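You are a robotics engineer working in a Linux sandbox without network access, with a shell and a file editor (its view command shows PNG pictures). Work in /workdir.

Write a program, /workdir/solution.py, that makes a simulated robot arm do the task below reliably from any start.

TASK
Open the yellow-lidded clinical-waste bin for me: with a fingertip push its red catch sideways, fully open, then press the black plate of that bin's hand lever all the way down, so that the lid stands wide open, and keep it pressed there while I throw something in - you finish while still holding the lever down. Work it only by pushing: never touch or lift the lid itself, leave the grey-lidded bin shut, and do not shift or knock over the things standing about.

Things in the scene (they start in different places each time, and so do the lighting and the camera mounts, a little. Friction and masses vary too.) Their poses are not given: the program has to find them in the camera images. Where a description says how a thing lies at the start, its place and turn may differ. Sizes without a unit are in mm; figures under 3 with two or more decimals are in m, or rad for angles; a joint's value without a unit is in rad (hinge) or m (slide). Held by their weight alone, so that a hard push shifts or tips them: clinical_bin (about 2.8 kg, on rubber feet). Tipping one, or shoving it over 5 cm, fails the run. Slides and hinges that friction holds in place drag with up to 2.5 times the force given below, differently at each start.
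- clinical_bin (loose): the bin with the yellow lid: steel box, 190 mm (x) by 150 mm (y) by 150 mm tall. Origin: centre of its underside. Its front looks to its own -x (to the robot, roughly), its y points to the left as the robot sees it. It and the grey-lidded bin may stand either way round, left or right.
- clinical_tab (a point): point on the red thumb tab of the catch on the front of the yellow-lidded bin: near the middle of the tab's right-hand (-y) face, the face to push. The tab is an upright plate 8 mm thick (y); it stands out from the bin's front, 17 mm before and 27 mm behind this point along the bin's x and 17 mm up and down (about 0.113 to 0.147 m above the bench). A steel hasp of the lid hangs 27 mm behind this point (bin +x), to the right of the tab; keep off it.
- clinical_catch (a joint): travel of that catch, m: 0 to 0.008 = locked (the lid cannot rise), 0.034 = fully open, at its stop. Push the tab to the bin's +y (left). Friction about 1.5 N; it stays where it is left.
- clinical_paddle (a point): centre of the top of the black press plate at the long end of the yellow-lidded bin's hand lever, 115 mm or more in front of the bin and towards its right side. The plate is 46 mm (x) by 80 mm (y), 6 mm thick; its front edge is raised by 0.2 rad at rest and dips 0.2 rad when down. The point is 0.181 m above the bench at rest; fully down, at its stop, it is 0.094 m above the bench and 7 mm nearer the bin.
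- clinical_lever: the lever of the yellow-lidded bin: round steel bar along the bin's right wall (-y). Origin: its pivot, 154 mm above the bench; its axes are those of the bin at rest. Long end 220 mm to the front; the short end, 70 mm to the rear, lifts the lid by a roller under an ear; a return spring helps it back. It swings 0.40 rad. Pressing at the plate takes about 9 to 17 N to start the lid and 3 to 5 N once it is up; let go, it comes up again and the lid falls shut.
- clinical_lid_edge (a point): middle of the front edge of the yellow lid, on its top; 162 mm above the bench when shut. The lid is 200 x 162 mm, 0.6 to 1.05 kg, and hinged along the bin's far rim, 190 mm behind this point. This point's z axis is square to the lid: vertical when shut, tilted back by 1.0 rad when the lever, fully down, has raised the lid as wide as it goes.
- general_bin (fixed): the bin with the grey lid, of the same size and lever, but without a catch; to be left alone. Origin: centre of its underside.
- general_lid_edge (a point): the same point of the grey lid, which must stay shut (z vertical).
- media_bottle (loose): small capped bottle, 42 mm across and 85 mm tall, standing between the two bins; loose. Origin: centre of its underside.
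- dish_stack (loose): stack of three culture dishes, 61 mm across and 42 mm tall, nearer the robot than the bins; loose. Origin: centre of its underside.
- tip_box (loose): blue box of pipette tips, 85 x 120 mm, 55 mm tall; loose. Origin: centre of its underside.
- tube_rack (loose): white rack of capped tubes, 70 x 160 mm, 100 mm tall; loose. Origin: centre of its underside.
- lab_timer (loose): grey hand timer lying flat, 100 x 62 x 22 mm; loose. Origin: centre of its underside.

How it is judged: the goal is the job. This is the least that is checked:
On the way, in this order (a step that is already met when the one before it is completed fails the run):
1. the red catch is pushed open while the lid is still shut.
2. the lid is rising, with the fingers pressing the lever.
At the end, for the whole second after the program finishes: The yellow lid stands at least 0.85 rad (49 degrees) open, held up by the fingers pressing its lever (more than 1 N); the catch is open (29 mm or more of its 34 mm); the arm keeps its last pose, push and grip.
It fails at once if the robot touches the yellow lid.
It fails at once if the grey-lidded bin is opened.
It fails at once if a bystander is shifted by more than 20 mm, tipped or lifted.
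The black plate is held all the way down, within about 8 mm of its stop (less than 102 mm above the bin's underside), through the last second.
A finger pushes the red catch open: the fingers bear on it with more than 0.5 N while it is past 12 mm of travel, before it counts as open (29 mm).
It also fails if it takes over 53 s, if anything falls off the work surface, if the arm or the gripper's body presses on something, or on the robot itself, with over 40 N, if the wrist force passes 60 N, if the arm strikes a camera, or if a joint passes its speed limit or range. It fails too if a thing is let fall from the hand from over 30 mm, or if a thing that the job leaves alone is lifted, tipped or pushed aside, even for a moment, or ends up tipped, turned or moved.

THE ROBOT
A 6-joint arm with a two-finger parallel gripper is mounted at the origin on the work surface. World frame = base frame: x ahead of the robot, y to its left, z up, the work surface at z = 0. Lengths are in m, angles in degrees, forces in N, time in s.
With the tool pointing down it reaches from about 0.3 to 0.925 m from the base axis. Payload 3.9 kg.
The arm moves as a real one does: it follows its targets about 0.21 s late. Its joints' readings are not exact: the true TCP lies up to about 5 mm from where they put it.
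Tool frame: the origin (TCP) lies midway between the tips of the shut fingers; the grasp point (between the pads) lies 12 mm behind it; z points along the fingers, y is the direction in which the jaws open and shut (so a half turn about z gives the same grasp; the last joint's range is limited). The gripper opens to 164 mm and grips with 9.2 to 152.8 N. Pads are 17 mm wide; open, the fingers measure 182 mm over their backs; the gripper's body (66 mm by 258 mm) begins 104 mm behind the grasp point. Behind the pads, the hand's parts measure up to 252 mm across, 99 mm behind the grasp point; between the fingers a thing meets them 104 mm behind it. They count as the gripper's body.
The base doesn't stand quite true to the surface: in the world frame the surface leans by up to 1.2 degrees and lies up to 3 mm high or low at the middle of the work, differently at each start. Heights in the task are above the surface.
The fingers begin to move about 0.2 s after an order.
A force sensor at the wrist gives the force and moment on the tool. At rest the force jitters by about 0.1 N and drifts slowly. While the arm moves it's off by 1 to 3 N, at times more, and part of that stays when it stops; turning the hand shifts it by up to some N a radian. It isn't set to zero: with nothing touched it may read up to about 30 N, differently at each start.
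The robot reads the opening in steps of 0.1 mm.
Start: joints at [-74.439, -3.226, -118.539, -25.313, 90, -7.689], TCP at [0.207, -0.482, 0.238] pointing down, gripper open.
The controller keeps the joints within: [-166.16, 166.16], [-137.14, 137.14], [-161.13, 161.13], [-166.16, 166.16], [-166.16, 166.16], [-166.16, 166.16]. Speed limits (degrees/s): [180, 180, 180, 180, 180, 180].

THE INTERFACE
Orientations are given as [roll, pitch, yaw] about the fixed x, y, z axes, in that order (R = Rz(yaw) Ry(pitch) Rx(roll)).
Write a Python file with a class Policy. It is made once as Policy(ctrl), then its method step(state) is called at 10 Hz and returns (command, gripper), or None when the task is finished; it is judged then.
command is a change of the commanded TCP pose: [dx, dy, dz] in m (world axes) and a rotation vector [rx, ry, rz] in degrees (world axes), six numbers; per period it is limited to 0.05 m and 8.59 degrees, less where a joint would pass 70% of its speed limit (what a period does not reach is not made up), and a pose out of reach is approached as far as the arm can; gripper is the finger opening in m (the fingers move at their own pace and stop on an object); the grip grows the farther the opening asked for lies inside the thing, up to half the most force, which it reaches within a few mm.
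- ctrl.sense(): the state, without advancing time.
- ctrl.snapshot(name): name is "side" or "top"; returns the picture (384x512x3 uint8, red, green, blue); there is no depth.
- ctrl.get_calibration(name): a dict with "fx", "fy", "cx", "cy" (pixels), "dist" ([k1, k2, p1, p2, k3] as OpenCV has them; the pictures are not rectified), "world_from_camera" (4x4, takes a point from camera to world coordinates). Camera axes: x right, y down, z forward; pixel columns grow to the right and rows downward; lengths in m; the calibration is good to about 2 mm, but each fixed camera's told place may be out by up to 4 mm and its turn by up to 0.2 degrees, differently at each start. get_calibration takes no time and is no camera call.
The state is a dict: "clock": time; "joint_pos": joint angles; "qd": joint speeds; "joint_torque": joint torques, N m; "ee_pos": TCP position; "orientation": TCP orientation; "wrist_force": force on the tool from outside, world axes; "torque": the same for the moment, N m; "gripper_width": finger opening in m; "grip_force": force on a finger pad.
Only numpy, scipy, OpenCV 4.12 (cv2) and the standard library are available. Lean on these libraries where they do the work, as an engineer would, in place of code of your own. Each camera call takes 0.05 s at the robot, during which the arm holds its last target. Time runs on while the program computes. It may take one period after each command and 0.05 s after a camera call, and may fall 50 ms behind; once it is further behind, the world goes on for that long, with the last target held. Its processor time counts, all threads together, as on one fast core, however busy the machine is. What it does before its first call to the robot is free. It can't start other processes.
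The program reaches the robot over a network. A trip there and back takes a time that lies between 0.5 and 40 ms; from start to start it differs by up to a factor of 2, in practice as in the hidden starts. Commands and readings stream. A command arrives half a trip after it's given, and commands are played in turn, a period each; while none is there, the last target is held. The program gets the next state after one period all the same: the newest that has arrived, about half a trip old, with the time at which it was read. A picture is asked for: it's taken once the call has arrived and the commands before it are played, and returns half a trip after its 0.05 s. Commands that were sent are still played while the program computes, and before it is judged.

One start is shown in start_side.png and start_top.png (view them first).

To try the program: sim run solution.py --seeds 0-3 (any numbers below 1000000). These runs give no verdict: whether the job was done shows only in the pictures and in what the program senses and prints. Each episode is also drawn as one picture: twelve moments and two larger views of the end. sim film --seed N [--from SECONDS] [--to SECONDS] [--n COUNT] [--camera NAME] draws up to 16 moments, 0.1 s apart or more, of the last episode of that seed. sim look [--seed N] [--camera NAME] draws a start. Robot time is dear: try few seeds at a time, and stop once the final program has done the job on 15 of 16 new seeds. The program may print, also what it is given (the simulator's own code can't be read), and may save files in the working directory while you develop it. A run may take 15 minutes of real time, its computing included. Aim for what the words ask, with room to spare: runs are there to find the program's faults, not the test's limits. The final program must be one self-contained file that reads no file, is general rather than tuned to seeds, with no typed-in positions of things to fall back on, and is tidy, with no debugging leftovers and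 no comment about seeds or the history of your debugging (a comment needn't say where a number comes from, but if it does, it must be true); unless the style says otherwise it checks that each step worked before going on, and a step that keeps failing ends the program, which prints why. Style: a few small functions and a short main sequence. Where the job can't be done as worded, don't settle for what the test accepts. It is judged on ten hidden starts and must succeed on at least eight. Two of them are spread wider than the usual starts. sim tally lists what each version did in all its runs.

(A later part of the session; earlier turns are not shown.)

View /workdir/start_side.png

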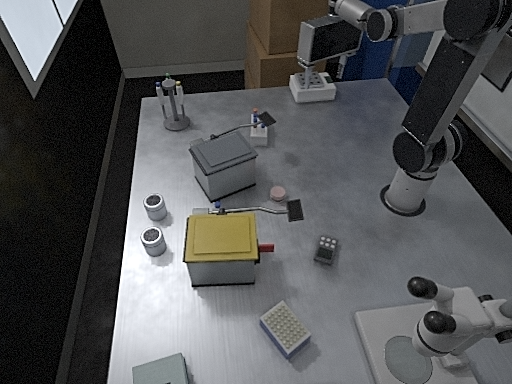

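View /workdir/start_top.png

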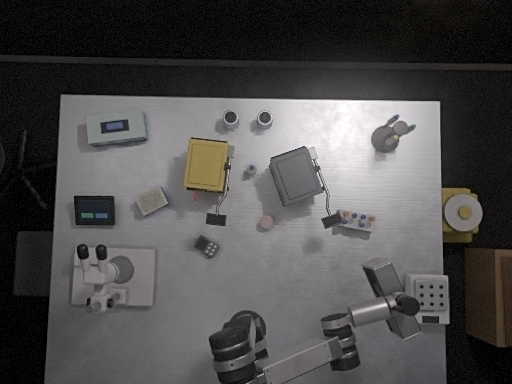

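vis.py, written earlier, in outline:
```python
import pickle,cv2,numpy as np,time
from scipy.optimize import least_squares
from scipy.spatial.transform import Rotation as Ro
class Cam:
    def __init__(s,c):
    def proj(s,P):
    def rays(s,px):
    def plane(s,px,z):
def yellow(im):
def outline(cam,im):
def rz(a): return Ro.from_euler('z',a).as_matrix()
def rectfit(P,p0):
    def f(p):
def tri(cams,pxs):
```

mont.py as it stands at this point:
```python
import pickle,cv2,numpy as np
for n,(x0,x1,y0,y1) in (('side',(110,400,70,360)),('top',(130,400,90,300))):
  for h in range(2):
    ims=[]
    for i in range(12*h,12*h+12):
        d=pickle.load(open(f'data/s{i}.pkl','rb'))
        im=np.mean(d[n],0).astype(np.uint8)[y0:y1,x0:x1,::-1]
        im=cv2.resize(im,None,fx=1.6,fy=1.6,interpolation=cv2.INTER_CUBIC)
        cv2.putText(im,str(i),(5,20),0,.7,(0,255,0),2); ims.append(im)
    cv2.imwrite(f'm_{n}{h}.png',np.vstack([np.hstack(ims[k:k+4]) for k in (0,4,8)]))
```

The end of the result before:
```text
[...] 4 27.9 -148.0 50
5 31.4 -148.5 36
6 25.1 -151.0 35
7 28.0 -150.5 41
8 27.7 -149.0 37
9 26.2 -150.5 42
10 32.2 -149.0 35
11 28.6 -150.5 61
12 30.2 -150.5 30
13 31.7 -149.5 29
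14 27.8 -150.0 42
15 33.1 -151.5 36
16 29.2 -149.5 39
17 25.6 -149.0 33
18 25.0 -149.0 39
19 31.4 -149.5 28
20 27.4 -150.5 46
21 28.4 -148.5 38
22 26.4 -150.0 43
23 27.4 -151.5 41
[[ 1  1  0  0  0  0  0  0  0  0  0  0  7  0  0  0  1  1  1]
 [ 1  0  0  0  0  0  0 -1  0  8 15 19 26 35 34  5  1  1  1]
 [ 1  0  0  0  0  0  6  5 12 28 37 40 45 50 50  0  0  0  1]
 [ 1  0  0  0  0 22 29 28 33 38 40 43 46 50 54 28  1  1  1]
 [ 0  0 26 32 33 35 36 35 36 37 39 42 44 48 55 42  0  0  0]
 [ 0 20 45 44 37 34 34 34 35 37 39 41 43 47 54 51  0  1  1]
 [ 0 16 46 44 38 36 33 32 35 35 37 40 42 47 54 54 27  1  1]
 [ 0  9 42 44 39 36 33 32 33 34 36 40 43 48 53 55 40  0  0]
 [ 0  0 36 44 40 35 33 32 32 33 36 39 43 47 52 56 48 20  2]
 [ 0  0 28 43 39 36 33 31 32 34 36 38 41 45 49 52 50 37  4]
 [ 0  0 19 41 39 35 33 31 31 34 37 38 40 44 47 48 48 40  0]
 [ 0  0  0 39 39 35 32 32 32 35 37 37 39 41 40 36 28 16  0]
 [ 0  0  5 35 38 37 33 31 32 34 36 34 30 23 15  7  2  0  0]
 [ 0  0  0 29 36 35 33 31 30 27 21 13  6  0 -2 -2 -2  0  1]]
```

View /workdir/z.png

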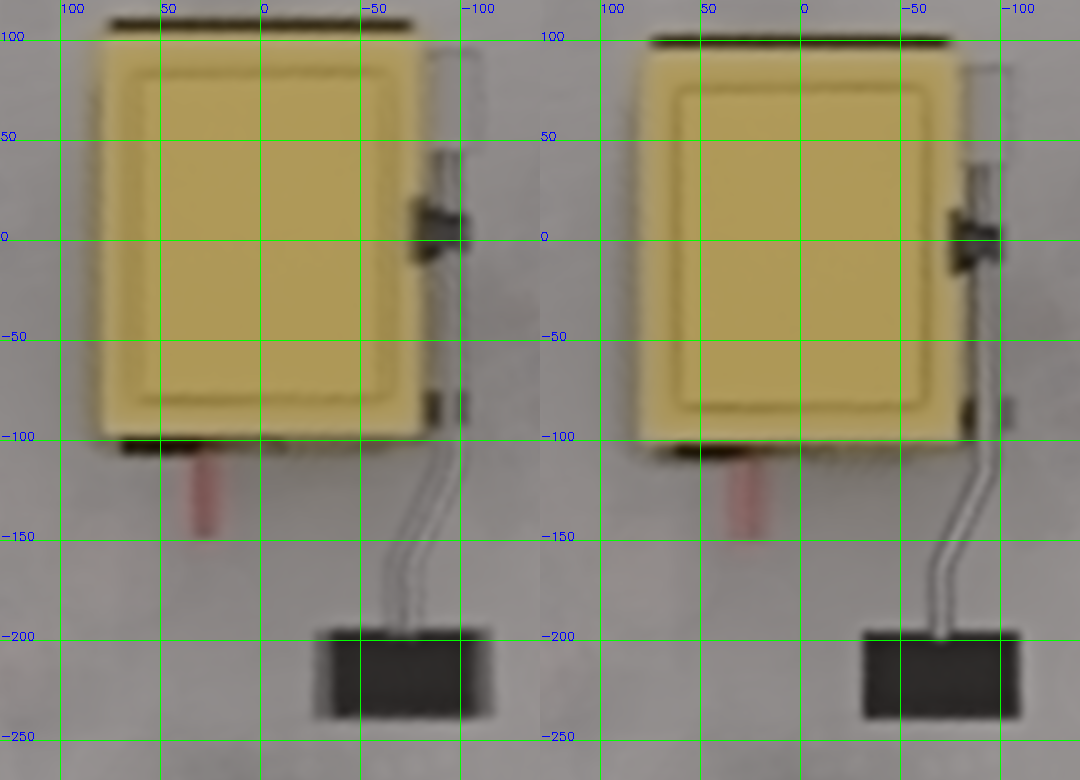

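```bash
cd /workdir; cat > solution.py <<'E'
"""Open the yellow-lidded bin: slide its red catch aside, then hold its lever down."""
import cv2
import numpy as np
from scipy.optimize import least_squares
from scipy.spatial.transform import Rotation

DT = 0.1
LID_SIZE = np.array([0.200, 0.162])
LID_Z = 0.162
TAB = np.array([-0.131, 0.028, 0.130])
PLATE = np.array([-0.218, -0.070, 0.181])
PIVOT_Z = 0.154
CLEAR_Z = 0.25


class StepFailed(Exception):
    pass


class Camera:
    def __init__(self, ctrl, name):
        cal = ctrl.get_calibration(name)
        self.ctrl, self.name = ctrl, name
        self.K = np.array([[cal["fx"], 0, cal["cx"]], [0, cal["fy"], cal["cy"]], [0, 0, 1]])
        self.dist = np.array(cal["dist"], float)
        pose = np.array(cal["world_from_camera"])
        self.axes, self.origin = pose[:3, :3], pose[:3, 3]

    def picture(self):
        return np.mean([self.ctrl.snapshot(self.name) for _ in range(2)], axis=0, dtype=np.float32)

    def project(self, points):
        local = (np.reshape(points, (-1, 3)) - self.origin) @ self.axes
        return cv2.projectPoints(local, np.zeros(3), np.zeros(3), self.K, self.dist)[0][:, 0]

    def at_height(self, pixels, z):
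        flat = cv2.undistortPoints(np.reshape(pixels, (-1, 1, 2)).astype(float), self.K, self.dist)[:, 0]
        rays = np.c_[flat, np.ones(len(flat))] @ self.axes.T
        return self.origin + rays * (z - self.origin[2]) / rays[:, 2:]


def yellowness(picture):
    return np.minimum(picture[..., 0], picture[..., 1]) - picture[..., 2]


def yellow_outlines(picture):
    yellow = cv2.resize(yellowness(picture), None, fx=2, fy=2)
    inside = yellow > 0.5 * cv2.dilate(yellow, np.ones((11, 11)))
    for level in (12, 25, 50):
        mask = cv2.morphologyEx(np.uint8(inside & (yellow > level)), cv2.MORPH_OPEN, np.ones((7, 7)))
        for contour in cv2.findContours(mask, cv2.RETR_EXTERNAL, cv2.CHAIN_APPROX_NONE)[0]:
            if cv2.contourArea(contour) > 2000:
                yield (contour[::2, 0] + 0.5) / 2 - 0.5


def fit_rectangle(points):
    def distances(p):
        local = Rotation.from_euler("z", -p[2]).apply(points - [p[0], p[1], LID_Z])
        return np.max(np.abs(local[:, :2]) - p[3:] / 2, axis=1)

    centre, size, angle = cv2.minAreaRect(np.float32(points[:, :2]))
    yaw = np.radians((angle + 90 * (size[0] > size[1])) % 180 - 90)
    fit = least_squares(distances, [*centre, yaw, *LID_SIZE], loss="cauchy", f_scale=0.002, max_nfev=25)
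    misfit = np.abs(fit.x[3:] - LID_SIZE).mean() + np.abs(fit.fun).mean()
    return misfit, np.array([*fit.x[:2], LID_Z]), fit.x[2]


def find_lid(camera):
    fits = [fit_rectangle(camera.at_height(o, LID_Z)) for o in yellow_outlines(camera.picture())]
    return min(fits, key=lambda f: f[0])


def triangulate(cameras, points):
    rays = [(p - c.origin) / np.linalg.norm(p - c.origin) for c, p in zip(cameras, points)]
    across = [np.eye(3) - np.outer(r, r) for r in rays]
    return np.linalg.solve(sum(across), sum(a @ c.origin for a, c in zip(across, cameras)))


class Policy:
    def __init__(self, ctrl):
        self.cameras = [Camera(ctrl, n) for n in ("top", "side")]
        self.state = ctrl.sense()
        self.target = np.array(self.state["ee_pos"])
        self.attitude = Rotation.from_euler("xyz", self.state["orientation"], degrees=True)
        self.script = self.main()

    def step(self, state):
        self.state = state
        return next(self.script, None)

    def mark(self, name):
        pass

    def command(self, position, turn=np.zeros(3)):
        change, self.target = position - self.target, position
        return np.r_[change, np.degrees(turn)], 0.0

    def move(self, goal, speed, attitude=None):
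        start = self.target
        turn = np.zeros(3) if attitude is None else (attitude * self.attitude.inv()).as_rotvec()
        self.attitude = Rotation.from_rotvec(turn) * self.attitude
        n = int(max(np.linalg.norm(goal - start) / speed, np.linalg.norm(turn) / 0.7, 0.4) / DT) + 1
        share = (1 - np.cos(np.linspace(0, np.pi, n + 1))) / 2
        for s, ds in zip(share[1:], np.diff(share)):
            yield self.command(start + s * (goal - start), ds * turn)

    def rest(self, seconds):
        forces = []
        for _ in range(round(seconds / DT)):
            yield self.command(self.target)
            forces.append(self.state["wrist_force"])
        return np.mean(forces[-3:], axis=0)

    def main(self):
        fits = [find_lid(c) for c in self.cameras]
        origin = triangulate(self.cameras, [f[1] for f in fits]) - [0, 0, LID_Z]
        yaw = np.mean([f[2] for f in fits])
        R = Rotation.from_euler("z", yaw)
        self.origin, self.R = origin, R
        W = lambda x, y, z: origin + R.apply([x, y, z])
        yield from self.move(np.r_[self.target[:2], 0.30], 0.15)
        yield from self.move(W(-0.137, -0.004, CLEAR_Z), 0.25, Rotation.from_euler("xyz", [np.pi, 0, yaw]))
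        yield from self.rest(0.5)
        self.mark("hover")
        yield from self.move(W(-0.137, -0.004, 0.122), 0.08)
        zero = yield from self.rest(0.8)
        self.mark("beside")
        for y in np.arange(-0.004, 0.066, 0.0006):
            yield self.command(W(-0.137, y, 0.122))
            if (zero - self.state["wrist_force"]) @ R.apply([0, 1, 0]) > 7:
                break
        yield from self.rest(0.6)
        self.mark("pushed")
        yield from self.move(W(-0.137, y - 0.015, 0.122), 0.05)
        yield from self.move(W(-0.137, y - 0.015, CLEAR_Z), 0.12)
        yield from self.move(W(*PLATE[:2], CLEAR_Z), 0.15)
        yield from self.move(W(*PLATE[:2], 0.205), 0.1)
        zero = yield from self.rest(0.8)
        self.mark("above")
        z = 0.205
        while z > 0.075:
            z -= 0.0015 if z > 0.112 else 0.0004
            x = 0.001 - np.sqrt(0.2207 ** 2 - (z - PIVOT_Z) ** 2)
            yield self.command(W(x, PLATE[1], z))
            if z < 0.112 and self.state["wrist_force"][2] - zero[2] > 8:
                break
        yield from self.rest(1.5)
        self.mark("end")
E
cat > dev.py <<'E'
import pickle,time,numpy as np
ns={}; exec(open('/workdir/solution.py').read(),ns)
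class Policy(ns['Policy']):
    def __init__(s,ctrl):
        s.c=ctrl; s.log=[]; s.marks={}; s.name='/workdir/data/r_%d.pkl'%time.time_ns(); print(s.name)
        super().__init__(ctrl)
    def mark(s,n): s.marks[n]=(s.state['clock'],s.c.snapshot('top'),s.c.snapshot('side'))
    def step(s,st):
        r=super().step(st); s.log.append((st,s.target.copy()))
        if r is None or len(s.log)%50==0:
            pickle.dump(dict(log=s.log,marks=s.marks,o=s.origin,R=s.R.as_matrix(),cal={n:s.c.get_calibration(n) for n in('top','side')}),open(s.name,'wb'))
        return r
E
cat > off.py <<'E'
import pickle,time,numpy as np
from solution import *
np.set_printoptions(precision=1,suppress=True,linewidth=200)
class C:
    def __init__(s,i): s.d=pickle.load(open(f'data/s{i}.pkl','rb'));s.k=0
    def snapshot(s,n): s.k+=1;return s.d[n][s.k%3]
    def get_calibration(s,n): return s.d[n+'_cal']
if __name__=='__main__':
  for i in range(24):
    c=C(i);cams=[Camera(c,n) for n in('top','side')];t=time.time();f=[find_lid(k) for k in cams]
    print(i,round(time.time()-t,2),np.array([x[0] for x in f])*1e3,triangulate(cams,[x[1] for x in f])*1e3,np.degrees([x[2] for x in f]),(f[0][1]-f[1][1])*1e3)
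E
python3 off.py
```

```text
0 0.08 [1.5 1.6] [643.6  61.8 163.6] [-24.3 -23.9] [5.3 0.3 0. ]
1 0.07 [1.3 3.6] [ 571.4 -324.   165.4] [-15.3 -14.2] [-4.1  5.3  0. ]
2 0.07 [1.7 1.6] [704.4  54.5 155. ] [-40.2 -40. ] [ 0.  -6.3  0. ]
3 0.07 [1.8 2. ] [ 636.8 -234.8  157.1] [-15.7 -16.6] [ 0.5 -5.8  0. ]
4 0.08 [2.6 2.2] [678.6 160.6 154.4] [-18.3 -17.2] [-3.8 -5.5  0. ]
5 0.08 [2.1 3.6] [631.  -90.5 156.3] [6.5 6.6] [-2.8 -5.   0. ]
6 0.08 [2.2 1.5] [685.1  65.6 155.4] [-4.2 -4. ] [-2.2 -5.6  0. ]
7 0.08 [3.1 1.3] [680.2 -86.5 158. ] [-4.7 -4.8] [-2.8 -3.4  0. ]
8 0.06 [1.6 1.9] [675.6 123.2 163. ] [-12.  -11.6] [1.5 0.5 0. ]
9 0.07 [1.4 4. ] [ 619.7 -319.9  151.7] [-21.6 -20.4] [ -0.  -12.4   0. ]
10 0.07 [1.9 0.9] [694.4 189.2 155.2] [-4.8 -4.1] [ 0.8 -5.8  0. ]
11 0.07 [1.5 1.4] [684.6 138.4 156.6] [-23.6 -23.5] [-9.6 -2.5  0. ]
12 0.05 [0.9 2.8] [653.8 -87.  162.9] [11. 11.] [-1.7  1.3  0. ]
13 0.07 [1.2 2.7] [ 606.2 -152.4  161.2] [0.5 1.3] [ 5.1 -2.   0. ]
14 0.06 [1.7 2.8] [ 600.9 -290.8  164.2] [-20.3 -20.7] [-4.   3.6  0. ]
15 0.06 [1.3 2.7] [637.  154.9 159.7] [-19.  -18.5] [-0.  -1.9  0. ]
16 0.05 [1.9 5.7] [ 620.2 -337.3  164.2] [-26.5 -26.2] [-5.9  4.5  0. ]
17 0.09 [1.8 1.9] [719.2  36.6 170. ] [-25.4 -25.2] [-6.4  8.4  0. ]
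18 0.09 [2.9 2.4] [ 695.1 -249.1  158.6] [-25.7 -26.1] [-0.1 -3.7  0. ]
19 0.09 [2.8 2.8] [ 565.2 -132.3  162.8] [9.3 8.7] [-3.4  1.7  0. ]
20 0.06 [2.3 2. ] [ 647.  -239.9  162.4] [-18.8 -19.5] [-5.   1.6  0. ]
21 0.08 [2.6 2.2] [678.5 321.5 165.6] [1.9 2.5] [6.7 1.4 0. ]
22 0.08 [1.2 3.4] [ 642.4 -165.3  157.7] [0. 1.] [-0.2 -4.6  0. ]
23 0.07 [2.4 2. ] [617.  191.  159.9] [-15.1 -14.6] [ 2.5 -2.3  0. ]
```

```bash
cd /workdir; sim run dev.py --seeds 0; cat > show.py <<'E'
import pickle,sys,glob,numpy as np,cv2
np.set_printoptions(precision=1,suppress=True,linewidth=200)
f=sys.argv[1] if len(sys.argv)>1 else sorted(glob.glob('data/r_*'))[-1]
d=pickle.load(open(f,'rb'));o,R=d['o'],d['R']
for st,t in d['log']:
    print('%.2f'%st['clock'],(t-o)@R*1e3,(st['ee_pos']-o)@R*1e3,st['wrist_force']@R,'%.1f'%(st['gripper_width']*1e3))
print({k:v[0] for k,v in d['marks'].items()})
E
python3 show.py
```

```text
seed 0: ran (28.72 s)
  peaks (forces smoothed over 0.04 s; joint_speed as a share of its limit): {'wrist_N': 18.7, 'joint_speed': 0.3}
  printed:
    /workdir/data/r_1799217024117931903.pkl
seed 0 drawn, picture: /workdir/pics/film_25_0.png
1 run
0.00 [-176.5 -674.6  242. ] [-176.5 -674.6  236.1] [ 0.3  4.9 -7.4] 164.1
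0.41 [-176.5 -674.6  257.6] [-176.5 -674.6  236.1] [ 0.2  4.9 -7.3] 164.1
0.51 [-176.5 -674.6  276.8] [-176.7 -674.3  236.9] [-0.1  5.1 -9. ] 164.1
0.61 [-176.5 -674.6  292.3] [-176.6 -674.4  243.8] [-0.5  4.9 -8.9] 158.0
0.71 [-176.5 -674.6  298.2] [-176.3 -674.8  257. ] [-0.6  4.2 -7.8] 144.3
0.81 [-176.3 -672.3  298. ] [-176.1 -675.1  273. ] [-0.6  4.3 -7.2] 129.6
0.91 [-175.9 -665.6  297.6] [-175.9 -675.3  286.6] [ 0.4  4.5 -6.7] 114.7
1.01 [-175.3 -654.4  296.8] [-176.1 -674.7  294.1] [ 0.4  4.7 -6.5] 99.8
1.11 [-174.4 -638.9  295.6] [-176.1 -671.7  296.7] [-0.1  4.6 -8.4] 84.8
1.21 [-173.2 -619.5  294.2] [-175.3 -665.7  298.3] [ 0.4  4.7 -7.1] 69.9
1.31 [-171.8 -596.2  292.6] [-174.7 -654.9  297.6] [-1.3  3.7 -7.8] 55.1
1.41 [-170.3 -569.4  290.6] [-173.8 -640.   296.5] [-0.7  4.6 -7.9] 40.2
1.51 [-168.5 -539.5  288.5] [-172.6 -621.2  295.2] [ 0.2  4.7 -7.8] 25.3
1.61 [-166.6 -507.   286.2] [-171.  -598.7  293.7] [-0.9  5.3 -6.5] 10.4
1.71 [-164.5 -472.1  283.7] [-169.3 -572.8  291.9] [-0.   4.7 -7.6] 1.4
1.81 [-162.4 -435.5  281. ] [-167.3 -543.7  289.9] [-1.4  4.4 -8.3] 0.5
1.91 [-160.2 -397.5  278.3] [-165.2 -511.9  287.6] [-0.1  3.8 -7. ] 0.5
2.01 [-157.9 -358.8  275.5] [-162.9 -477.7  285.2] [ 0.   3.8 -7.3] 0.5
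2.11 [-155.6 -319.8  272.7] [-160.6 -441.8  282.5] [-1.3  4.3 -6.9] 0.5
2.21 [-153.3 -281.1  269.9] [-158.3 -404.4  279.8] [-2.7  2.9 -7. ] 0.5
2.31 [-151.1 -243.1  267.2] [-156.4 -366.2  276.6] [-2.5  5.1 -5.9] 0.5
2.41 [-148.9 -206.5  264.6] [-154.1 -327.8  274.1] [-1.   4.5 -7.6] 0.5
2.51 [-146.9 -171.7  262.1] [-151.8 -289.5  271.7] [-2.5  2.7 -8.2] 0.5
2.61 [-144.9 -139.1  259.7] [-150.5 -251.9  267.9] [-2.5  3.4 -8.4] 0.5
2.71 [-143.2 -109.2  257.6] [-148.7 -215.5  265.2] [-3.   4.8 -8.6] 0.5
2.81 [-141.6  -82.4  255.6] [-146.8 -180.8  262.8] [-2.1  4.  -7.9] 0.5
2.91 [-140.2  -59.2  254. ] [-145.2 -148.1  260.5] [-1.9  3.5 -7.8] 0.5
3.01 [-139.1  -39.7  252.6] [-143.7 -117.9  258.4] [-3.6  1.5 -7.1] 0.5
3.11 [-138.2  -24.2  251.5] [-142.4  -90.7  256.4] [-2.4  5.2 -7.6] 0.5
3.21 [-137.5  -13.   250.6] [-141.3  -66.9  254.6] [-3.1  2.8 -7.4] 0.5
3.31 [-137.1   -6.3  250.2] [-140.4  -46.7  253.1] [-1.8  3.2 -7.6] 0.5
3.41 [-137.   -4.  250.] [-139.5  -30.4  252. ] [-3.8  3.  -7.1] 0.5
3.51 [-137.   -4.  250.] [-138.4  -18.2  251.4] [-2.8  4.1 -8.1] 0.5
3.61 [-137.   -4.  250.] [-137.6  -10.5  250.9] [-3.4  3.6 -8.4] 0.5
3.71 [-137.   -4.  250.] [-137.2   -6.8  250.6] [-3.1  2.8 -7.5] 0.5
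3.81 [-137.   -4.  250.] [-137.    -5.3  250.6] [-3.1  2.7 -7.6] 0.5
3.91 [-137.   -4.  250.] [-136.8   -4.8  250.6] [-3.2  2.6 -7.5] 0.5
4.01 [-137.    -4.   248.9] [-136.7   -4.6  250.6] [-3.3  2.6 -7.5] 0.5
4.28 [-137.    -4.   245.7] [-136.7   -4.4  250.6] [-3.3  2.5 -7.3] 0.5
4.38 [-137.    -4.   240.4] [-136.5   -4.2  250.6] [-3.7  2.5 -7.5] 0.5
4.47 [-137.    -4.   233.3] [-135.9   -3.9  250.1] [-3.1  3.  -7. ] 0.5
4.58 [-137.    -4.   224.6] [-136.1   -4.   246.7] [-3.3  2.7 -7.3] 0.5
4.67 [-137.    -4.   214.5] [-136.3   -4.1  241.5] [-3.   2.  -7.1] 0.5
4.78 [-137.    -4.   203.5] [-136.4   -4.2  234.5] [-3.4  1.9 -6.9] 0.5
4.88 [-137.    -4.   191.9] [-136.5   -4.2  226.1] [-3.   2.  -7.1] 0.5
4.97 [-137.    -4.   180.1] [-136.5   -4.2  216.3] [-3.   2.2 -7.1] 0.5
5.08 [-137.    -4.   168.5] [-136.5   -4.2  205.7] [-3.   2.1 -8.1] 0.5
5.17 [-137.    -4.   157.5] [-136.5   -4.2  194.4] [-2.9  1.2 -7.9] 0.5
5.28 [-137.    -4.   147.4] [-136.5   -4.2  182.8] [-2.9  1.9 -7.5] 0.5
5.38 [-137.    -4.   138.7] [-136.5   -4.2  171.3] [-3.4  2.7 -7.4] 0.5
5.47 [-137.    -4.   131.6] [-136.6   -4.3  160.4] [-3.4  2.4 -7.4] 0.5
5.58 [-137.    -4.   126.3] [-136.6   -4.3  150.3] [-3.6  2.4 -7.1] 0.5
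5.67 [-137.    -4.   123.1] [-136.7   -4.3  141.5] [-2.8  2.8 -7.2] 0.5
5.78 [-137.   -4.  122.] [-136.7   -4.3  134.3] [-3.   2.1 -7.5] 0.5
5.88 [-137.   -4.  122.] [-136.7   -4.3  128.8] [-2.9  2.4 -7.4] 0.5
5.97 [-137.   -4.  122.] [-136.7   -4.4  125.3] [-3.   2.4 -7.5] 0.5
6.08 [-137.   -4.  122.] [-136.7   -4.3  123.7] [-3.4  2.8 -7.5] 0.5
6.17 [-137.   -4.  122.] [-136.7   -4.3  123.1] [-3.3  2.6 -7.3] 0.5
6.28 [-137.   -4.  122.] [-136.6   -4.3  122.9] [-3.3  2.6 -7.4] 0.5
6.38 [-137.   -4.  122.] [-136.7   -4.3  122.8] [-3.2  2.7 -7.5] 0.5
6.47 [-137.   -4.  122.] [-136.7   -4.3  122.7] [-3.4  2.7 -7.3] 0.5
6.58 [-137.   -4.  122.] [-136.7   -4.3  122.7] [-3.3  2.6 -7.5] 0.5
6.67 [-137.   -4.  122.] [-136.7   -4.3  122.6] [-3.3  2.6 -7.3] 0.5
6.93 [-137.    -3.4  122. ] [-136.7   -4.3  122.6] [-3.2  2.7 -7.4] 0.5
7.03 [-137.    -2.8  122. ] [-136.7   -4.3  122.6] [-3.2  2.6 -7.4] 0.5
7.13 [-137.    -2.2  122. ] [-136.8   -4.3  122.5] [-3.4  2.6 -7.2] 0.5
7.23 [-137.    -1.6  122. ] [-137.1   -4.   122.2] [-3.3  2.9 -7.4] 0.5
7.33 [-137.   -1.  122.] [-137.4   -3.6  121.9] [-3.3  2.5 -7.7] 0.5
7.43 [-137.    -0.4  122. ] [-137.2   -2.9  122.2] [-3.3  2.7 -7.4] 0.5
7.53 [-137.     0.2  122. ] [-136.9   -2.1  122.4] [-3.2  2.8 -7.4] 0.5
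7.63 [-137.     0.8  122. ] [-136.7   -1.5  122.6] [-3.2  2.6 -7.4] 0.5
7.73 [-137.     1.4  122. ] [-136.7   -0.9  122.6] [-3.3  2.8 -7.4] 0.5
7.83 [-137.    2.  122.] [-136.7   -0.3  122.6] [-3.2  2.7 -7.4] 0.5
7.93 [-137.     2.6  122. ] [-136.7    0.3  122.6] [-3.3  2.9 -7.3] 0.5
8.03 [-137.     3.2  122. ] [-136.7    0.9  122.6] [-3.2  2.5 -7.5] 0.5
8.13 [-137.     3.8  122. ] [-136.7    1.5  122.6] [-3.2  2.5 -7.5] 0.5
8.23 [-137.     4.4  122. ] [-136.7    2.1  122.6] [-3.2  2.6 -7.2] 0.5
8.33 [-137.    5.  122.] [-136.7    2.7  122.6] [-3.1  2.2 -7.2] 0.5
8.43 [-137.     5.6  122. ] [-136.7    3.3  122.6] [-3.4  2.3 -7.3] 0.5
8.53 [-137.     6.2  122. ] [-136.7    3.9  122.6] [-3.3  2.6 -7.4] 0.5
8.63 [-137.     6.8  122. ] [-136.7    4.5  122.6] [-3.1  2.3 -7.6] 0.5
8.73 [-137.     7.4  122. ] [-136.7    5.1  122.6] [-3.1  2.6 -7.2] 0.5
8.83 [-137.    8.  122.] [-136.7    5.7  122.6] [-3.3  2.5 -7.5] 0.5
8.93 [-137.     8.6  122. ] [-136.7    6.3  122.6] [-3.6  2.4 -7.3] 0.5
9.03 [-137.     9.2  122. ] [-136.7    6.9  122.6] [-3.2  2.3 -7. ] 0.5
9.13 [-137.     9.8  122. ] [-136.7    7.5  122.6] [-3.2  2.4 -7.2] 0.5
9.23 [-137.    10.4  122. ] [-136.7    8.1  122.6] [-3.4  2.4 -7.4] 0.5
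9.33 [-137.   11.  122.] [-136.7    8.8  122.6] [-3.2  2.5 -7.4] 0.5
9.43 [-137.    11.6  122. ] [-136.7    9.3  122.6] [-3.2  2.6 -7.2] 0.5
9.53 [-137.    12.2  122. ] [-136.7    9.9  122.6] [-3.1  2.5 -7.6] 0.5
9.63 [-137.    12.8  122. ] [-136.7   10.6  122.6] [-3.   2.5 -7.3] 0.5
9.73 [-137.    13.4  122. ] [-136.7   11.2  122.6] [-3.2  2.4 -7.4] 0.5
9.83 [-137.   14.  122.] [-136.7   11.7  122.6] [-3.2  2.4 -7.3] 0.5
9.93 [-137.    14.6  122. ] [-136.7   12.4  122.6] [-3.4  2.4 -7.4] 0.5
10.03 [-137.    15.2  122. ] [-136.7   13.   122.6] [-3.3  2.7 -7.6] 0.5
10.13 [-137.    15.8  122. ] [-136.7   13.6  122.6] [-3.1  2.6 -7.6] 0.5
10.23 [-137.    16.4  122. ] [-136.7   14.2  122.6] [-3.5  2.5 -7.3] 0.5
10.33 [-137.   17.  122.] [-136.7   14.5  122.5] [-3.6 -0.1 -6.4] 0.5
10.43 [-137.    17.6  122. ] [-136.7   15.1  122.5] [-3.8  0.1 -6.3] 0.5
10.53 [-137.    18.2  122. ] [-136.7   15.7  122.6] [-3.9  0.1 -6.3] 0.5
10.63 [-137.    18.8  122. ] [-136.7   16.3  122.6] [-3.7 -0.1 -6.3] 0.5
10.73 [-137.    19.4  122. ] [-136.7   17.   122.6] [-3.9 -0.  -6.4] 0.5
10.83 [-137.   20.  122.] [-136.7   17.6  122.6] [-4.1 -0.1 -6.5] 0.5
10.93 [-137.    20.6  122. ] [-136.7   18.2  122.6] [-4.  -0.1 -6.5] 0.5
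11.03 [-137.    21.2  122. ] [-136.7   18.8  122.6] [-3.9 -0.  -6.4] 0.5
11.13 [-137.    21.8  122. ] [-136.7   19.5  122.6] [-3.9 -0.1 -6.5] 0.5
11.23 [-137.    22.4  122. ] [-136.7   20.1  122.6] [-4.1  0.2 -6.6] 0.5
11.33 [-137.   23.  122.] [-136.7   20.7  122.6] [-4.1 -0.1 -6.7] 0.5
11.43 [-137.    23.6  122. ] [-136.7   21.3  122.6] [-3.8 -0.  -6.8] 0.5
11.53 [-137.    24.2  122. ] [-136.7   21.9  122.6] [-3.8 -0.1 -6.5] 0.5
11.63 [-137.    24.8  122. ] [-136.7   22.5  122.6] [-3.8 -0.1 -6.1] 0.5
11.73 [-137.    25.4  122. ] [-136.7   23.2  122.6] [-3.4  0.  -6.3] 0.5
11.83 [-137.   26.  122.] [-136.7   23.8  122.6] [-3.8 -0.  -6.4] 0.5
11.93 [-137.    26.6  122. ] [-136.7   24.4  122.6] [-3.3  0.1 -6.2] 0.5
12.03 [-137.    27.2  122. ] [-136.7   25.   122.6] [-3.6 -0.1 -6.3] 0.5
12.13 [-137.    27.8  122. ] [-136.7   25.6  122.6] [-3.7  0.1 -6.2] 0.5
12.23 [-137.    28.4  122. ] [-136.7   26.2  122.6] [-3.8  0.2 -5.9] 0.5
12.33 [-137.   29.  122.] [-136.7   26.8  122.6] [-3.9  0.3 -5.7] 0.5
12.43 [-137.    29.6  122. ] [-136.7   27.4  122.6] [-4.1  0.1 -5.6] 0.5
12.53 [-137.    30.2  122. ] [-136.7   28.   122.6] [-4.   0.4 -5.5] 0.5
12.63 [-137.    30.8  122. ] [-136.7   28.6  122.6] [-4.   0.2 -5.4] 0.5
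12.73 [-137.    31.4  122. ] [-136.7   29.2  122.6] [-4.  -0.  -5.3] 0.5
12.83 [-137.   32.  122.] [-136.7   29.8  122.6] [-4.1  0.1 -5.2] 0.5
12.93 [-137.    32.6  122. ] [-136.7   30.4  122.6] [-3.9  0.1 -5.2] 0.5
13.03 [-137.    33.2  122. ] [-136.7   31.   122.6] [-3.8  0.  -5. ] 0.5
13.13 [-137.    33.8  122. ] [-136.7   31.6  122.6] [-4.   0.1 -4.8] 0.5
13.23 [-137.    34.4  122. ] [-136.7   32.2  122.6] [-4.   0.1 -5. ] 0.5
13.33 [-137.   35.  122.] [-136.7   32.8  122.6] [-4.  -0.  -4.8] 0.5
13.43 [-137.    35.6  122. ] [-136.7   33.4  122.6] [-4.2  0.  -4.7] 0.5
13.53 [-137.    36.2  122. ] [-136.7   34.   122.6] [-4.3  0.3 -4.9] 0.5
13.63 [-137.    36.8  122. ] [-136.7   34.6  122.6] [-3.9  0.  -5.1] 0.5
13.73 [-137.    37.4  122. ] [-136.7   35.2  122.6] [-4.   0.1 -4.8] 0.5
13.83 [-137.   38.  122.] [-136.7   35.8  122.6] [-4.  -0.2 -4.7] 0.5
13.93 [-137.    38.6  122. ] [-136.7   36.4  122.6] [-3.9 -0.  -4.8] 0.5
14.03 [-137.    39.2  122. ] [-136.7   37.   122.6] [-4.   0.1 -4.7] 0.5
14.13 [-137.    39.8  122. ] [-136.7   37.6  122.6] [-3.9  0.1 -4.7] 0.5
14.23 [-137.    40.4  122. ] [-136.7   38.2  122.6] [-3.7  0.1 -4.9] 0.5
14.33 [-137.   41.  122.] [-136.7   38.8  122.6] [-3.7  0.1 -4.6] 0.5
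14.43 [-137.    41.6  122. ] [-136.7   39.4  122.6] [-3.7 -0.  -4.9] 0.5
14.53 [-137.    42.2  122. ] [-136.7   40.   122.6] [-3.4  0.2 -4.7] 0.5
14.63 [-137.    42.8  122. ] [-136.7   40.6  122.6] [-3.5 -0.1 -4.8] 0.5
14.73 [-137.    43.4  122. ] [-136.7   41.1  122.6] [-3.5 -1.2 -4.4] 0.5
14.83 [-137.    43.4  122. ] [-136.7   41.4  122.5] [-4.9 -4.4 -2.6] 0.5
14.93 [-137.    43.4  122. ] [-136.5   41.8  122.5] [-3.7 -4.1 -3.2] 0.5
15.03 [-137.    43.4  122. ] [-136.5   42.2  122.5] [-3.5 -4.2 -3.2] 0.5
15.13 [-137.    43.4  122. ] [-136.4   42.3  122.5] [-3.5 -4.2 -3.2] 0.5
15.23 [-137.    43.4  122. ] [-136.4   42.4  122.5] [-3.3 -4.4 -3.3] 0.5
15.33 [-137.    43.4  122. ] [-136.4   42.4  122.5] [-3.4 -4.3 -3.2] 0.5
15.43 [-137.   42.  122.] [-136.4   42.4  122.5] [-3.5 -4.3 -3.2] 0.5
15.69 [-137.    38.2  122. ] [-136.4   42.4  122.5] [-3.5 -4.4 -3.2] 0.5
15.79 [-137.    33.6  122. ] [-136.4   42.4  122.5] [-3.4 -4.2 -3.2] 0.5
15.89 [-137.    29.8  122. ] [-136.6   41.8  122.5] [-2.6  2.9 -7.1] 0.5
15.99 [-137.    28.4  122. ] [-137.2   39.   122.2] [-3.6  2.7 -7.2] 0.5
16.09 [-137.    28.4  124.6] [-137.2   35.   122.3] [-3.   2.8 -7.2] 0.5
16.19 [-137.    28.4  132.2] [-137.1   31.6  122.4] [-2.9  2.3 -7.7] 0.5
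16.29 [-137.    28.4  144.1] [-136.7   29.7  123.5] [-2.8  2.2 -7.6] 0.5
16.39 [-137.    28.4  159.4] [-137.6   28.2  125.8] [-3.8  1.5 -8.6] 0.5
16.49 [-137.    28.4  176.9] [-137.5   27.9  132.7] [-3.3  2.7 -8.3] 0.5
16.59 [-137.    28.4  195.1] [-137.1   28.   143.8] [-3.6  2.1 -8.6] 0.5
16.69 [-137.    28.4  212.6] [-136.9   28.1  157.9] [-4.4  2.8 -7.9] 0.5
16.79 [-137.    28.4  227.9] [-136.8   28.2  174.3] [-3.3  2.7 -7.6] 0.5
16.89 [-137.    28.4  239.8] [-136.6   28.3  191.7] [-2.1  2.8 -7. ] 0.5
16.99 [-137.    28.4  247.4] [-136.6   28.3  208.7] [-3.   2.4 -7. ] 0.5
17.09 [-137.    28.4  250. ] [-136.6   28.3  223.8] [-2.8  2.4 -6.1] 0.5
17.19 [-139.4   25.4  250. ] [-136.6   28.3  236. ] [-2.9  2.3 -6.6] 0.5
17.29 [-146.5   16.9  250. ] [-136.7   28.2  244.1] [-3.3  2.7 -6.5] 0.5
17.39 [-157.3    3.8  250. ] [-137.5   27.3  248.1] [-2.6  3.2 -7. ] 0.5
17.49 [-170.5  -12.3  250. ] [-139.8   24.   250.6] [-2.1  4.1 -7.3] 0.5
17.59 [-184.5  -29.3  250. ] [-146.4   15.9  250.9] [-2.8  4.  -7.9] 0.5
17.69 [-197.8  -45.4  250. ] [-156.2    4.   251.2] [-3.7  3.1 -7.5] 0.5
17.79 [-208.5  -58.5  250. ] [-168.2  -10.7  251.5] [-2.7  2.3 -6.9] 0.5
17.89 [-215.6  -67.   250. ] [-181.2  -26.7  251.7] [-3.4  4.  -7.3] 0.5
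17.99 [-218.  -70.  250.] [-193.7  -41.9  251.8] [-4.7  2.3 -7.8] 0.5
18.09 [-218.   -70.   245.7] [-204.2  -54.6  251.7] [-4.5  1.1 -7. ] 0.5
18.19 [-218.   -70.   234.5] [-211.5  -63.2  251.5] [-4.3  0.4 -7.6] 0.5
18.29 [-218.   -70.   220.5] [-215.3  -67.6  249.9] [-3.3  1.9 -6.2] 0.5
18.39 [-218.   -70.   209.3] [-216.8  -69.4  244.8] [-3.6  2.6 -5.5] 0.5
18.49 [-218.  -70.  205.] [-217.2  -69.9  235.5] [-3.3  2.4 -6.8] 0.5
18.59 [-218.  -70.  205.] [-217.5  -70.2  223.9] [-4.1  2.7 -7.2] 0.5
18.69 [-218.  -70.  205.] [-217.8  -70.4  214.1] [-3.5  2.7 -8.5] 0.5
18.79 [-218.  -70.  205.] [-217.9  -70.5  208.8] [-3.2  2.7 -7.7] 0.5
18.89 [-218.  -70.  205.] [-217.7  -70.4  206.9] [-3.1  2.7 -7.6] 0.5
18.99 [-218.  -70.  205.] [-217.7  -70.4  206.2] [-3.1  2.4 -7.5] 0.5
19.09 [-218.  -70.  205.] [-217.6  -70.3  205.9] [-3.1  2.4 -7.5] 0.5
19.19 [-218.  -70.  205.] [-217.7  -70.4  205.8] [-3.2  2.5 -7.3] 0.5
19.29 [-218.  -70.  205.] [-217.7  -70.4  205.7] [-3.2  2.5 -7.4] 0.5
19.39 [-214.1  -70.   203.5] [-217.7  -70.4  205.7] [-3.2  2.6 -7.3] 0.5
19.65 [-214.4  -70.   202. ] [-217.7  -70.4  205.6] [-3.4  2.8 -7.2] 0.5
19.75 [-214.7  -70.   200.5] [-216.9  -70.5  204.9] [-3.5  2.3 -7.1] 0.5
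19.85 [-215.1  -70.   199. ] [-215.4  -70.5  203.7] [-3.3  2.2 -7.9] 0.5
19.95 [-215.4  -70.   197.5] [-214.3  -70.3  203. ] [-3.   2.3 -7. ] 0.5
20.05 [-215.7  -70.   196. ] [-214.4  -70.3  201.5] [-3.3  2.4 -7.6] 0.5
20.15 [-216.   -70.   194.5] [-214.6  -70.4  200. ] [-3.   2.4 -7.1] 0.5
20.25 [-216.2  -70.   193. ] [-214.8  -70.6  198.4] [-3.3  2.5 -7.4] 0.5
20.35 [-216.5  -70.   191.5] [-215.1  -70.7  196.9] [-3.4  2.5 -7.4] 0.5
20.45 [-216.7  -70.   190. ] [-215.4  -70.7  195.4] [-3.4  2.6 -7.4] 0.5
20.55 [-217.   -70.   188.5] [-215.7  -70.6  193.9] [-3.1  2.5 -7.4] 0.5
20.65 [-217.2  -70.   187. ] [-216.   -70.5  192.4] [-3.   2.5 -7.5] 0.5
20.75 [-217.4  -70.   185.5] [-216.3  -70.4  190.9] [-3.5  2.5 -7.5] 0.5
20.85 [-217.7  -70.   184. ] [-216.6  -70.4  189.4] [-3.2  2.5 -7. ] 0.5
20.95 [-217.9  -70.   182.5] [-216.9  -70.3  187.9] [-3.4  2.3 -7.3] 0.5
21.05 [-218.  -70.  181.] [-217.   -70.3  186.5] [-3.8  2.2 -6. ] 0.5
21.15 [-218.2  -70.   179.5] [-217.2  -70.3  185.1] [-3.8  2.3 -4.6] 0.5
21.25 [-218.4  -70.   178. ] [-217.3  -70.2  183.7] [-5.   1.5 -1.5] 0.5
21.35 [-218.6  -70.   176.5] [-217.4  -70.1  182.4] [-7.6  0.3  2.3] 0.5
21.45 [-218.7  -70.   175. ] [-217.4  -70.1  181.1] [-10.2  -1.    6.4] 0.5
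21.55 [-218.8  -70.   173.5] [-217.5  -70.   179.8] [-12.5  -2.    9. ] 0.5
21.65 [-219.  -70.  172.] [-217.7  -70.   178.3] [-11.5  -1.4   8. ] 0.5
21.75 [-219.1  -70.   170.5] [-217.8  -70.   176.9] [-11.6  -1.4   8.4] 0.5
21.85 [-219.2  -70.   169. ] [-217.9  -69.9  175.4] [-10.9  -1.5   9. ] 0.5
21.95 [-219.3  -70.   167.5] [-218.   -69.9  173.9] [-11.3  -1.6   9. ] 0.5
22.05 [-219.4  -70.   166. ] [-218.2  -69.9  172.4] [-11.4  -1.6   8.8] 0.5
22.15 [-219.5  -70.   164.5] [-218.2  -69.9  170.9] [-11.3  -1.5   8.7] 0.5
22.25 [-219.5  -70.   163. ] [-218.3  -69.9  169.4] [-11.4  -1.8   8.9] 0.5
22.35 [-219.6  -70.   161.5] [-218.4  -69.9  167.9] [-11.3  -1.2   8.6] 0.5
22.45 [-219.6  -70.   160. ] [-218.5  -69.9  166.4] [-11.   -1.2   8.8] 0.5
22.55 [-219.7  -70.   158.5] [-218.5  -69.9  164.9] [-10.7  -1.3   8.3] 0.5
22.65 [-219.7  -70.   157. ] [-218.6  -69.9  163.4] [-10.9  -1.3   8.4] 0.5
22.75 [-219.7  -70.   155.5] [-218.6  -69.8  161.9] [-10.6  -1.1   8.5] 0.5
22.85 [-219.7  -70.   154. ] [-218.7  -69.8  160.4] [-10.1  -0.6   7.9] 0.5
22.95 [-219.7  -70.   152.5] [-218.7  -69.8  158.9] [-10.3  -0.5   7.8] 0.5
23.05 [-219.7  -70.   151. ] [-218.7  -69.8  157.4] [-10.   -1.    7.9] 0.5
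23.15 [-219.7  -70.   149.5] [-218.7  -69.8  155.9] [-9.6 -0.4  7.6] 0.5
23.25 [-219.6  -70.   148. ] [-218.7  -69.8  154.4] [-9.4 -0.4  7.1] 0.5
23.35 [-219.6  -70.   146.5] [-218.7  -69.8  152.9] [-8.8  0.   6.8] 0.5
23.45 [-219.5  -70.   145. ] [-218.6  -69.8  151.4] [-8.8 -0.1  6.4] 0.5
23.55 [-219.5  -70.   143.5] [-218.6  -69.8  149.9] [-8.3  0.1  6.3] 0.5
23.65 [-219.4  -70.   142. ] [-218.6  -69.7  148.4] [-7.8 -0.4  5.4] 0.5
23.75 [-219.3  -70.   140.5] [-218.5  -69.7  147. ] [-7.8 -0.2  5.5] 0.5
23.85 [-219.2  -70.   139. ] [-218.4  -69.7  145.5] [-6.6 -0.2  5.3] 0.5
23.95 [-219.1  -70.   137.5] [-218.3  -69.7  144. ] [-5.6 -0.6  4.5] 0.5
24.05 [-219.  -70.  136.] [-218.2  -69.6  142.5] [-6.  -0.9  4.1] 0.5
24.15 [-218.8  -70.   134.5] [-218.1  -69.6  141. ] [-5.9 -0.8  4.5] 0.5
24.25 [-218.7  -70.   133. ] [-218.   -69.6  139.5] [-5.  -0.8  4.5] 0.5
24.35 [-218.6  -70.   131.5] [-217.9  -69.6  138. ] [-4.7 -1.   4.4] 0.5
24.45 [-218.4  -70.   130. ] [-217.7  -69.5  136.6] [-4.6 -1.2  3.9] 0.5
24.55 [-218.2  -70.   128.5] [-217.6  -69.5  135.1] [-3.9 -0.7  3.3] 0.5
24.65 [-218.  -70.  127.] [-217.4  -69.5  133.6] [-3.7 -0.7  2.9] 0.5
24.75 [-217.9  -70.   125.5] [-217.2  -69.5  132.1] [-3.3 -0.8  2.4] 0.5
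24.85 [-217.7  -70.   124. ] [-217.   -69.5  130.6] [-2.8 -0.2  2.1] 0.5
24.95 [-217.4  -70.   122.5] [-216.8  -69.5  129.1] [-2.4 -0.   1.8] 0.5
25.05 [-217.2  -70.   121. ] [-216.6  -69.5  127.6] [-2.1  0.1  1.5] 0.5
25.15 [-217.   -70.   119.5] [-216.4  -69.5  126.1] [-1.9 -0.1  1.6] 0.5
25.25 [-216.7  -70.   118. ] [-216.2  -69.4  124.7] [-1.1  0.   1.3] 0.5
25.35 [-216.5  -70.   116.5] [-215.9  -69.4  123.2] [-1.8  0.3  1. ] 0.5
25.45 [-216.2  -70.   115. ] [-215.7  -69.4  121.7] [-1.2  0.7  0.7] 0.5
25.55 [-216.   -70.   113.5] [-215.4  -69.4  120.2] [-0.8  0.7  0.7] 0.5
25.65 [-215.7  -70.   112. ] [-215.2  -69.4  118.7] [-0.8  1.   0.4] 0.5
25.75 [-215.7  -70.   112. ] [-214.9  -69.4  117.2] [-0.8  1.1  0.8] 0.5
25.85 [-215.7  -70.   112. ] [-214.6  -69.4  115.7] [-0.2  1.2  0.1] 0.5
25.95 [-215.7  -70.   112. ] [-214.4  -69.4  114.6] [ 0.2  1.6 -0.1] 0.5
26.05 [-215.7  -70.   112. ] [-214.3  -69.4  114.2] [ 0.1  1.5 -0.1] 0.5
26.15 [-215.7  -70.   112. ] [-214.2  -69.4  114. ] [-0.   1.3  0.1] 0.5
26.25 [-215.7  -70.   112. ] [-214.2  -69.4  114. ] [-0.2  1.4  0.3] 0.5
26.35 [-215.7  -70.   112. ] [-214.2  -69.4  113.9] [ 0.4  1.6 -0.7] 0.5
26.45 [-215.7  -70.   112. ] [-214.2  -69.4  113.9] [ 0.4  1.6 -0.7] 0.5
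26.55 [-215.7  -70.   112. ] [-214.2  -69.4  113.9] [ 0.4  1.5 -0.8] 0.5
26.65 [-215.7  -70.   112. ] [-214.2  -69.4  113.9] [ 0.4  1.5 -0.7] 0.5
26.75 [-215.7  -70.   112. ] [-214.2  -69.4  113.9] [ 0.4  1.5 -0.7] 0.5
26.85 [-215.7  -70.   112. ] [-214.2  -69.4  113.9] [ 0.3  1.5 -0.6] 0.5
26.95 [-215.7  -70.   112. ] [-214.2  -69.4  113.9] [ 0.4  1.5 -0.7] 0.5
27.05 [-215.7  -70.   112. ] [-214.2  -69.4  113.9] [ 0.3  1.5 -0.7] 0.5
27.15 [-215.7  -70.   112. ] [-214.2  -69.4  113.9] [ 0.4  1.5 -0.6] 0.5
27.25 [-215.7  -70.   112. ] [-214.2  -69.4  113.9] [ 0.4  1.5 -0.7] 0.5
{'hover': 4.0083, 'beside': 6.675, 'pushed': 15.4333, 'above': 19.3917, 'end': 27.25}
```

View /workdir/pics/film_25_0.png

```bash
cd /workdir; cat > marks.py <<'E'
import pickle,sys,glob,numpy as np,cv2
from vis import Cam
f=sys.argv[1] if len(sys.argv)>1 else sorted(glob.glob('data/r_*'))[-1]
d=pickle.load(open(f,'rb'));o,R=d['o'],d['R'];rows=[]
for k,n,h in((1,'top',55),(2,'side',75)):
    u=Cam(d['cal'][n]).proj(o+R@[-.1,0,.17])[0]
    rows.append(np.hstack([cv2.resize(cv2.getRectSubPix(v[k],(2*h,2*h),tuple(np.round(u))),(400,400),interpolation=cv2.INTER_CUBIC) for v in d['marks'].values()]))
cv2.imwrite('z.png',np.vstack(rows)[...,::-1])
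E
python3 marks.py
```

View /workdir/z.png

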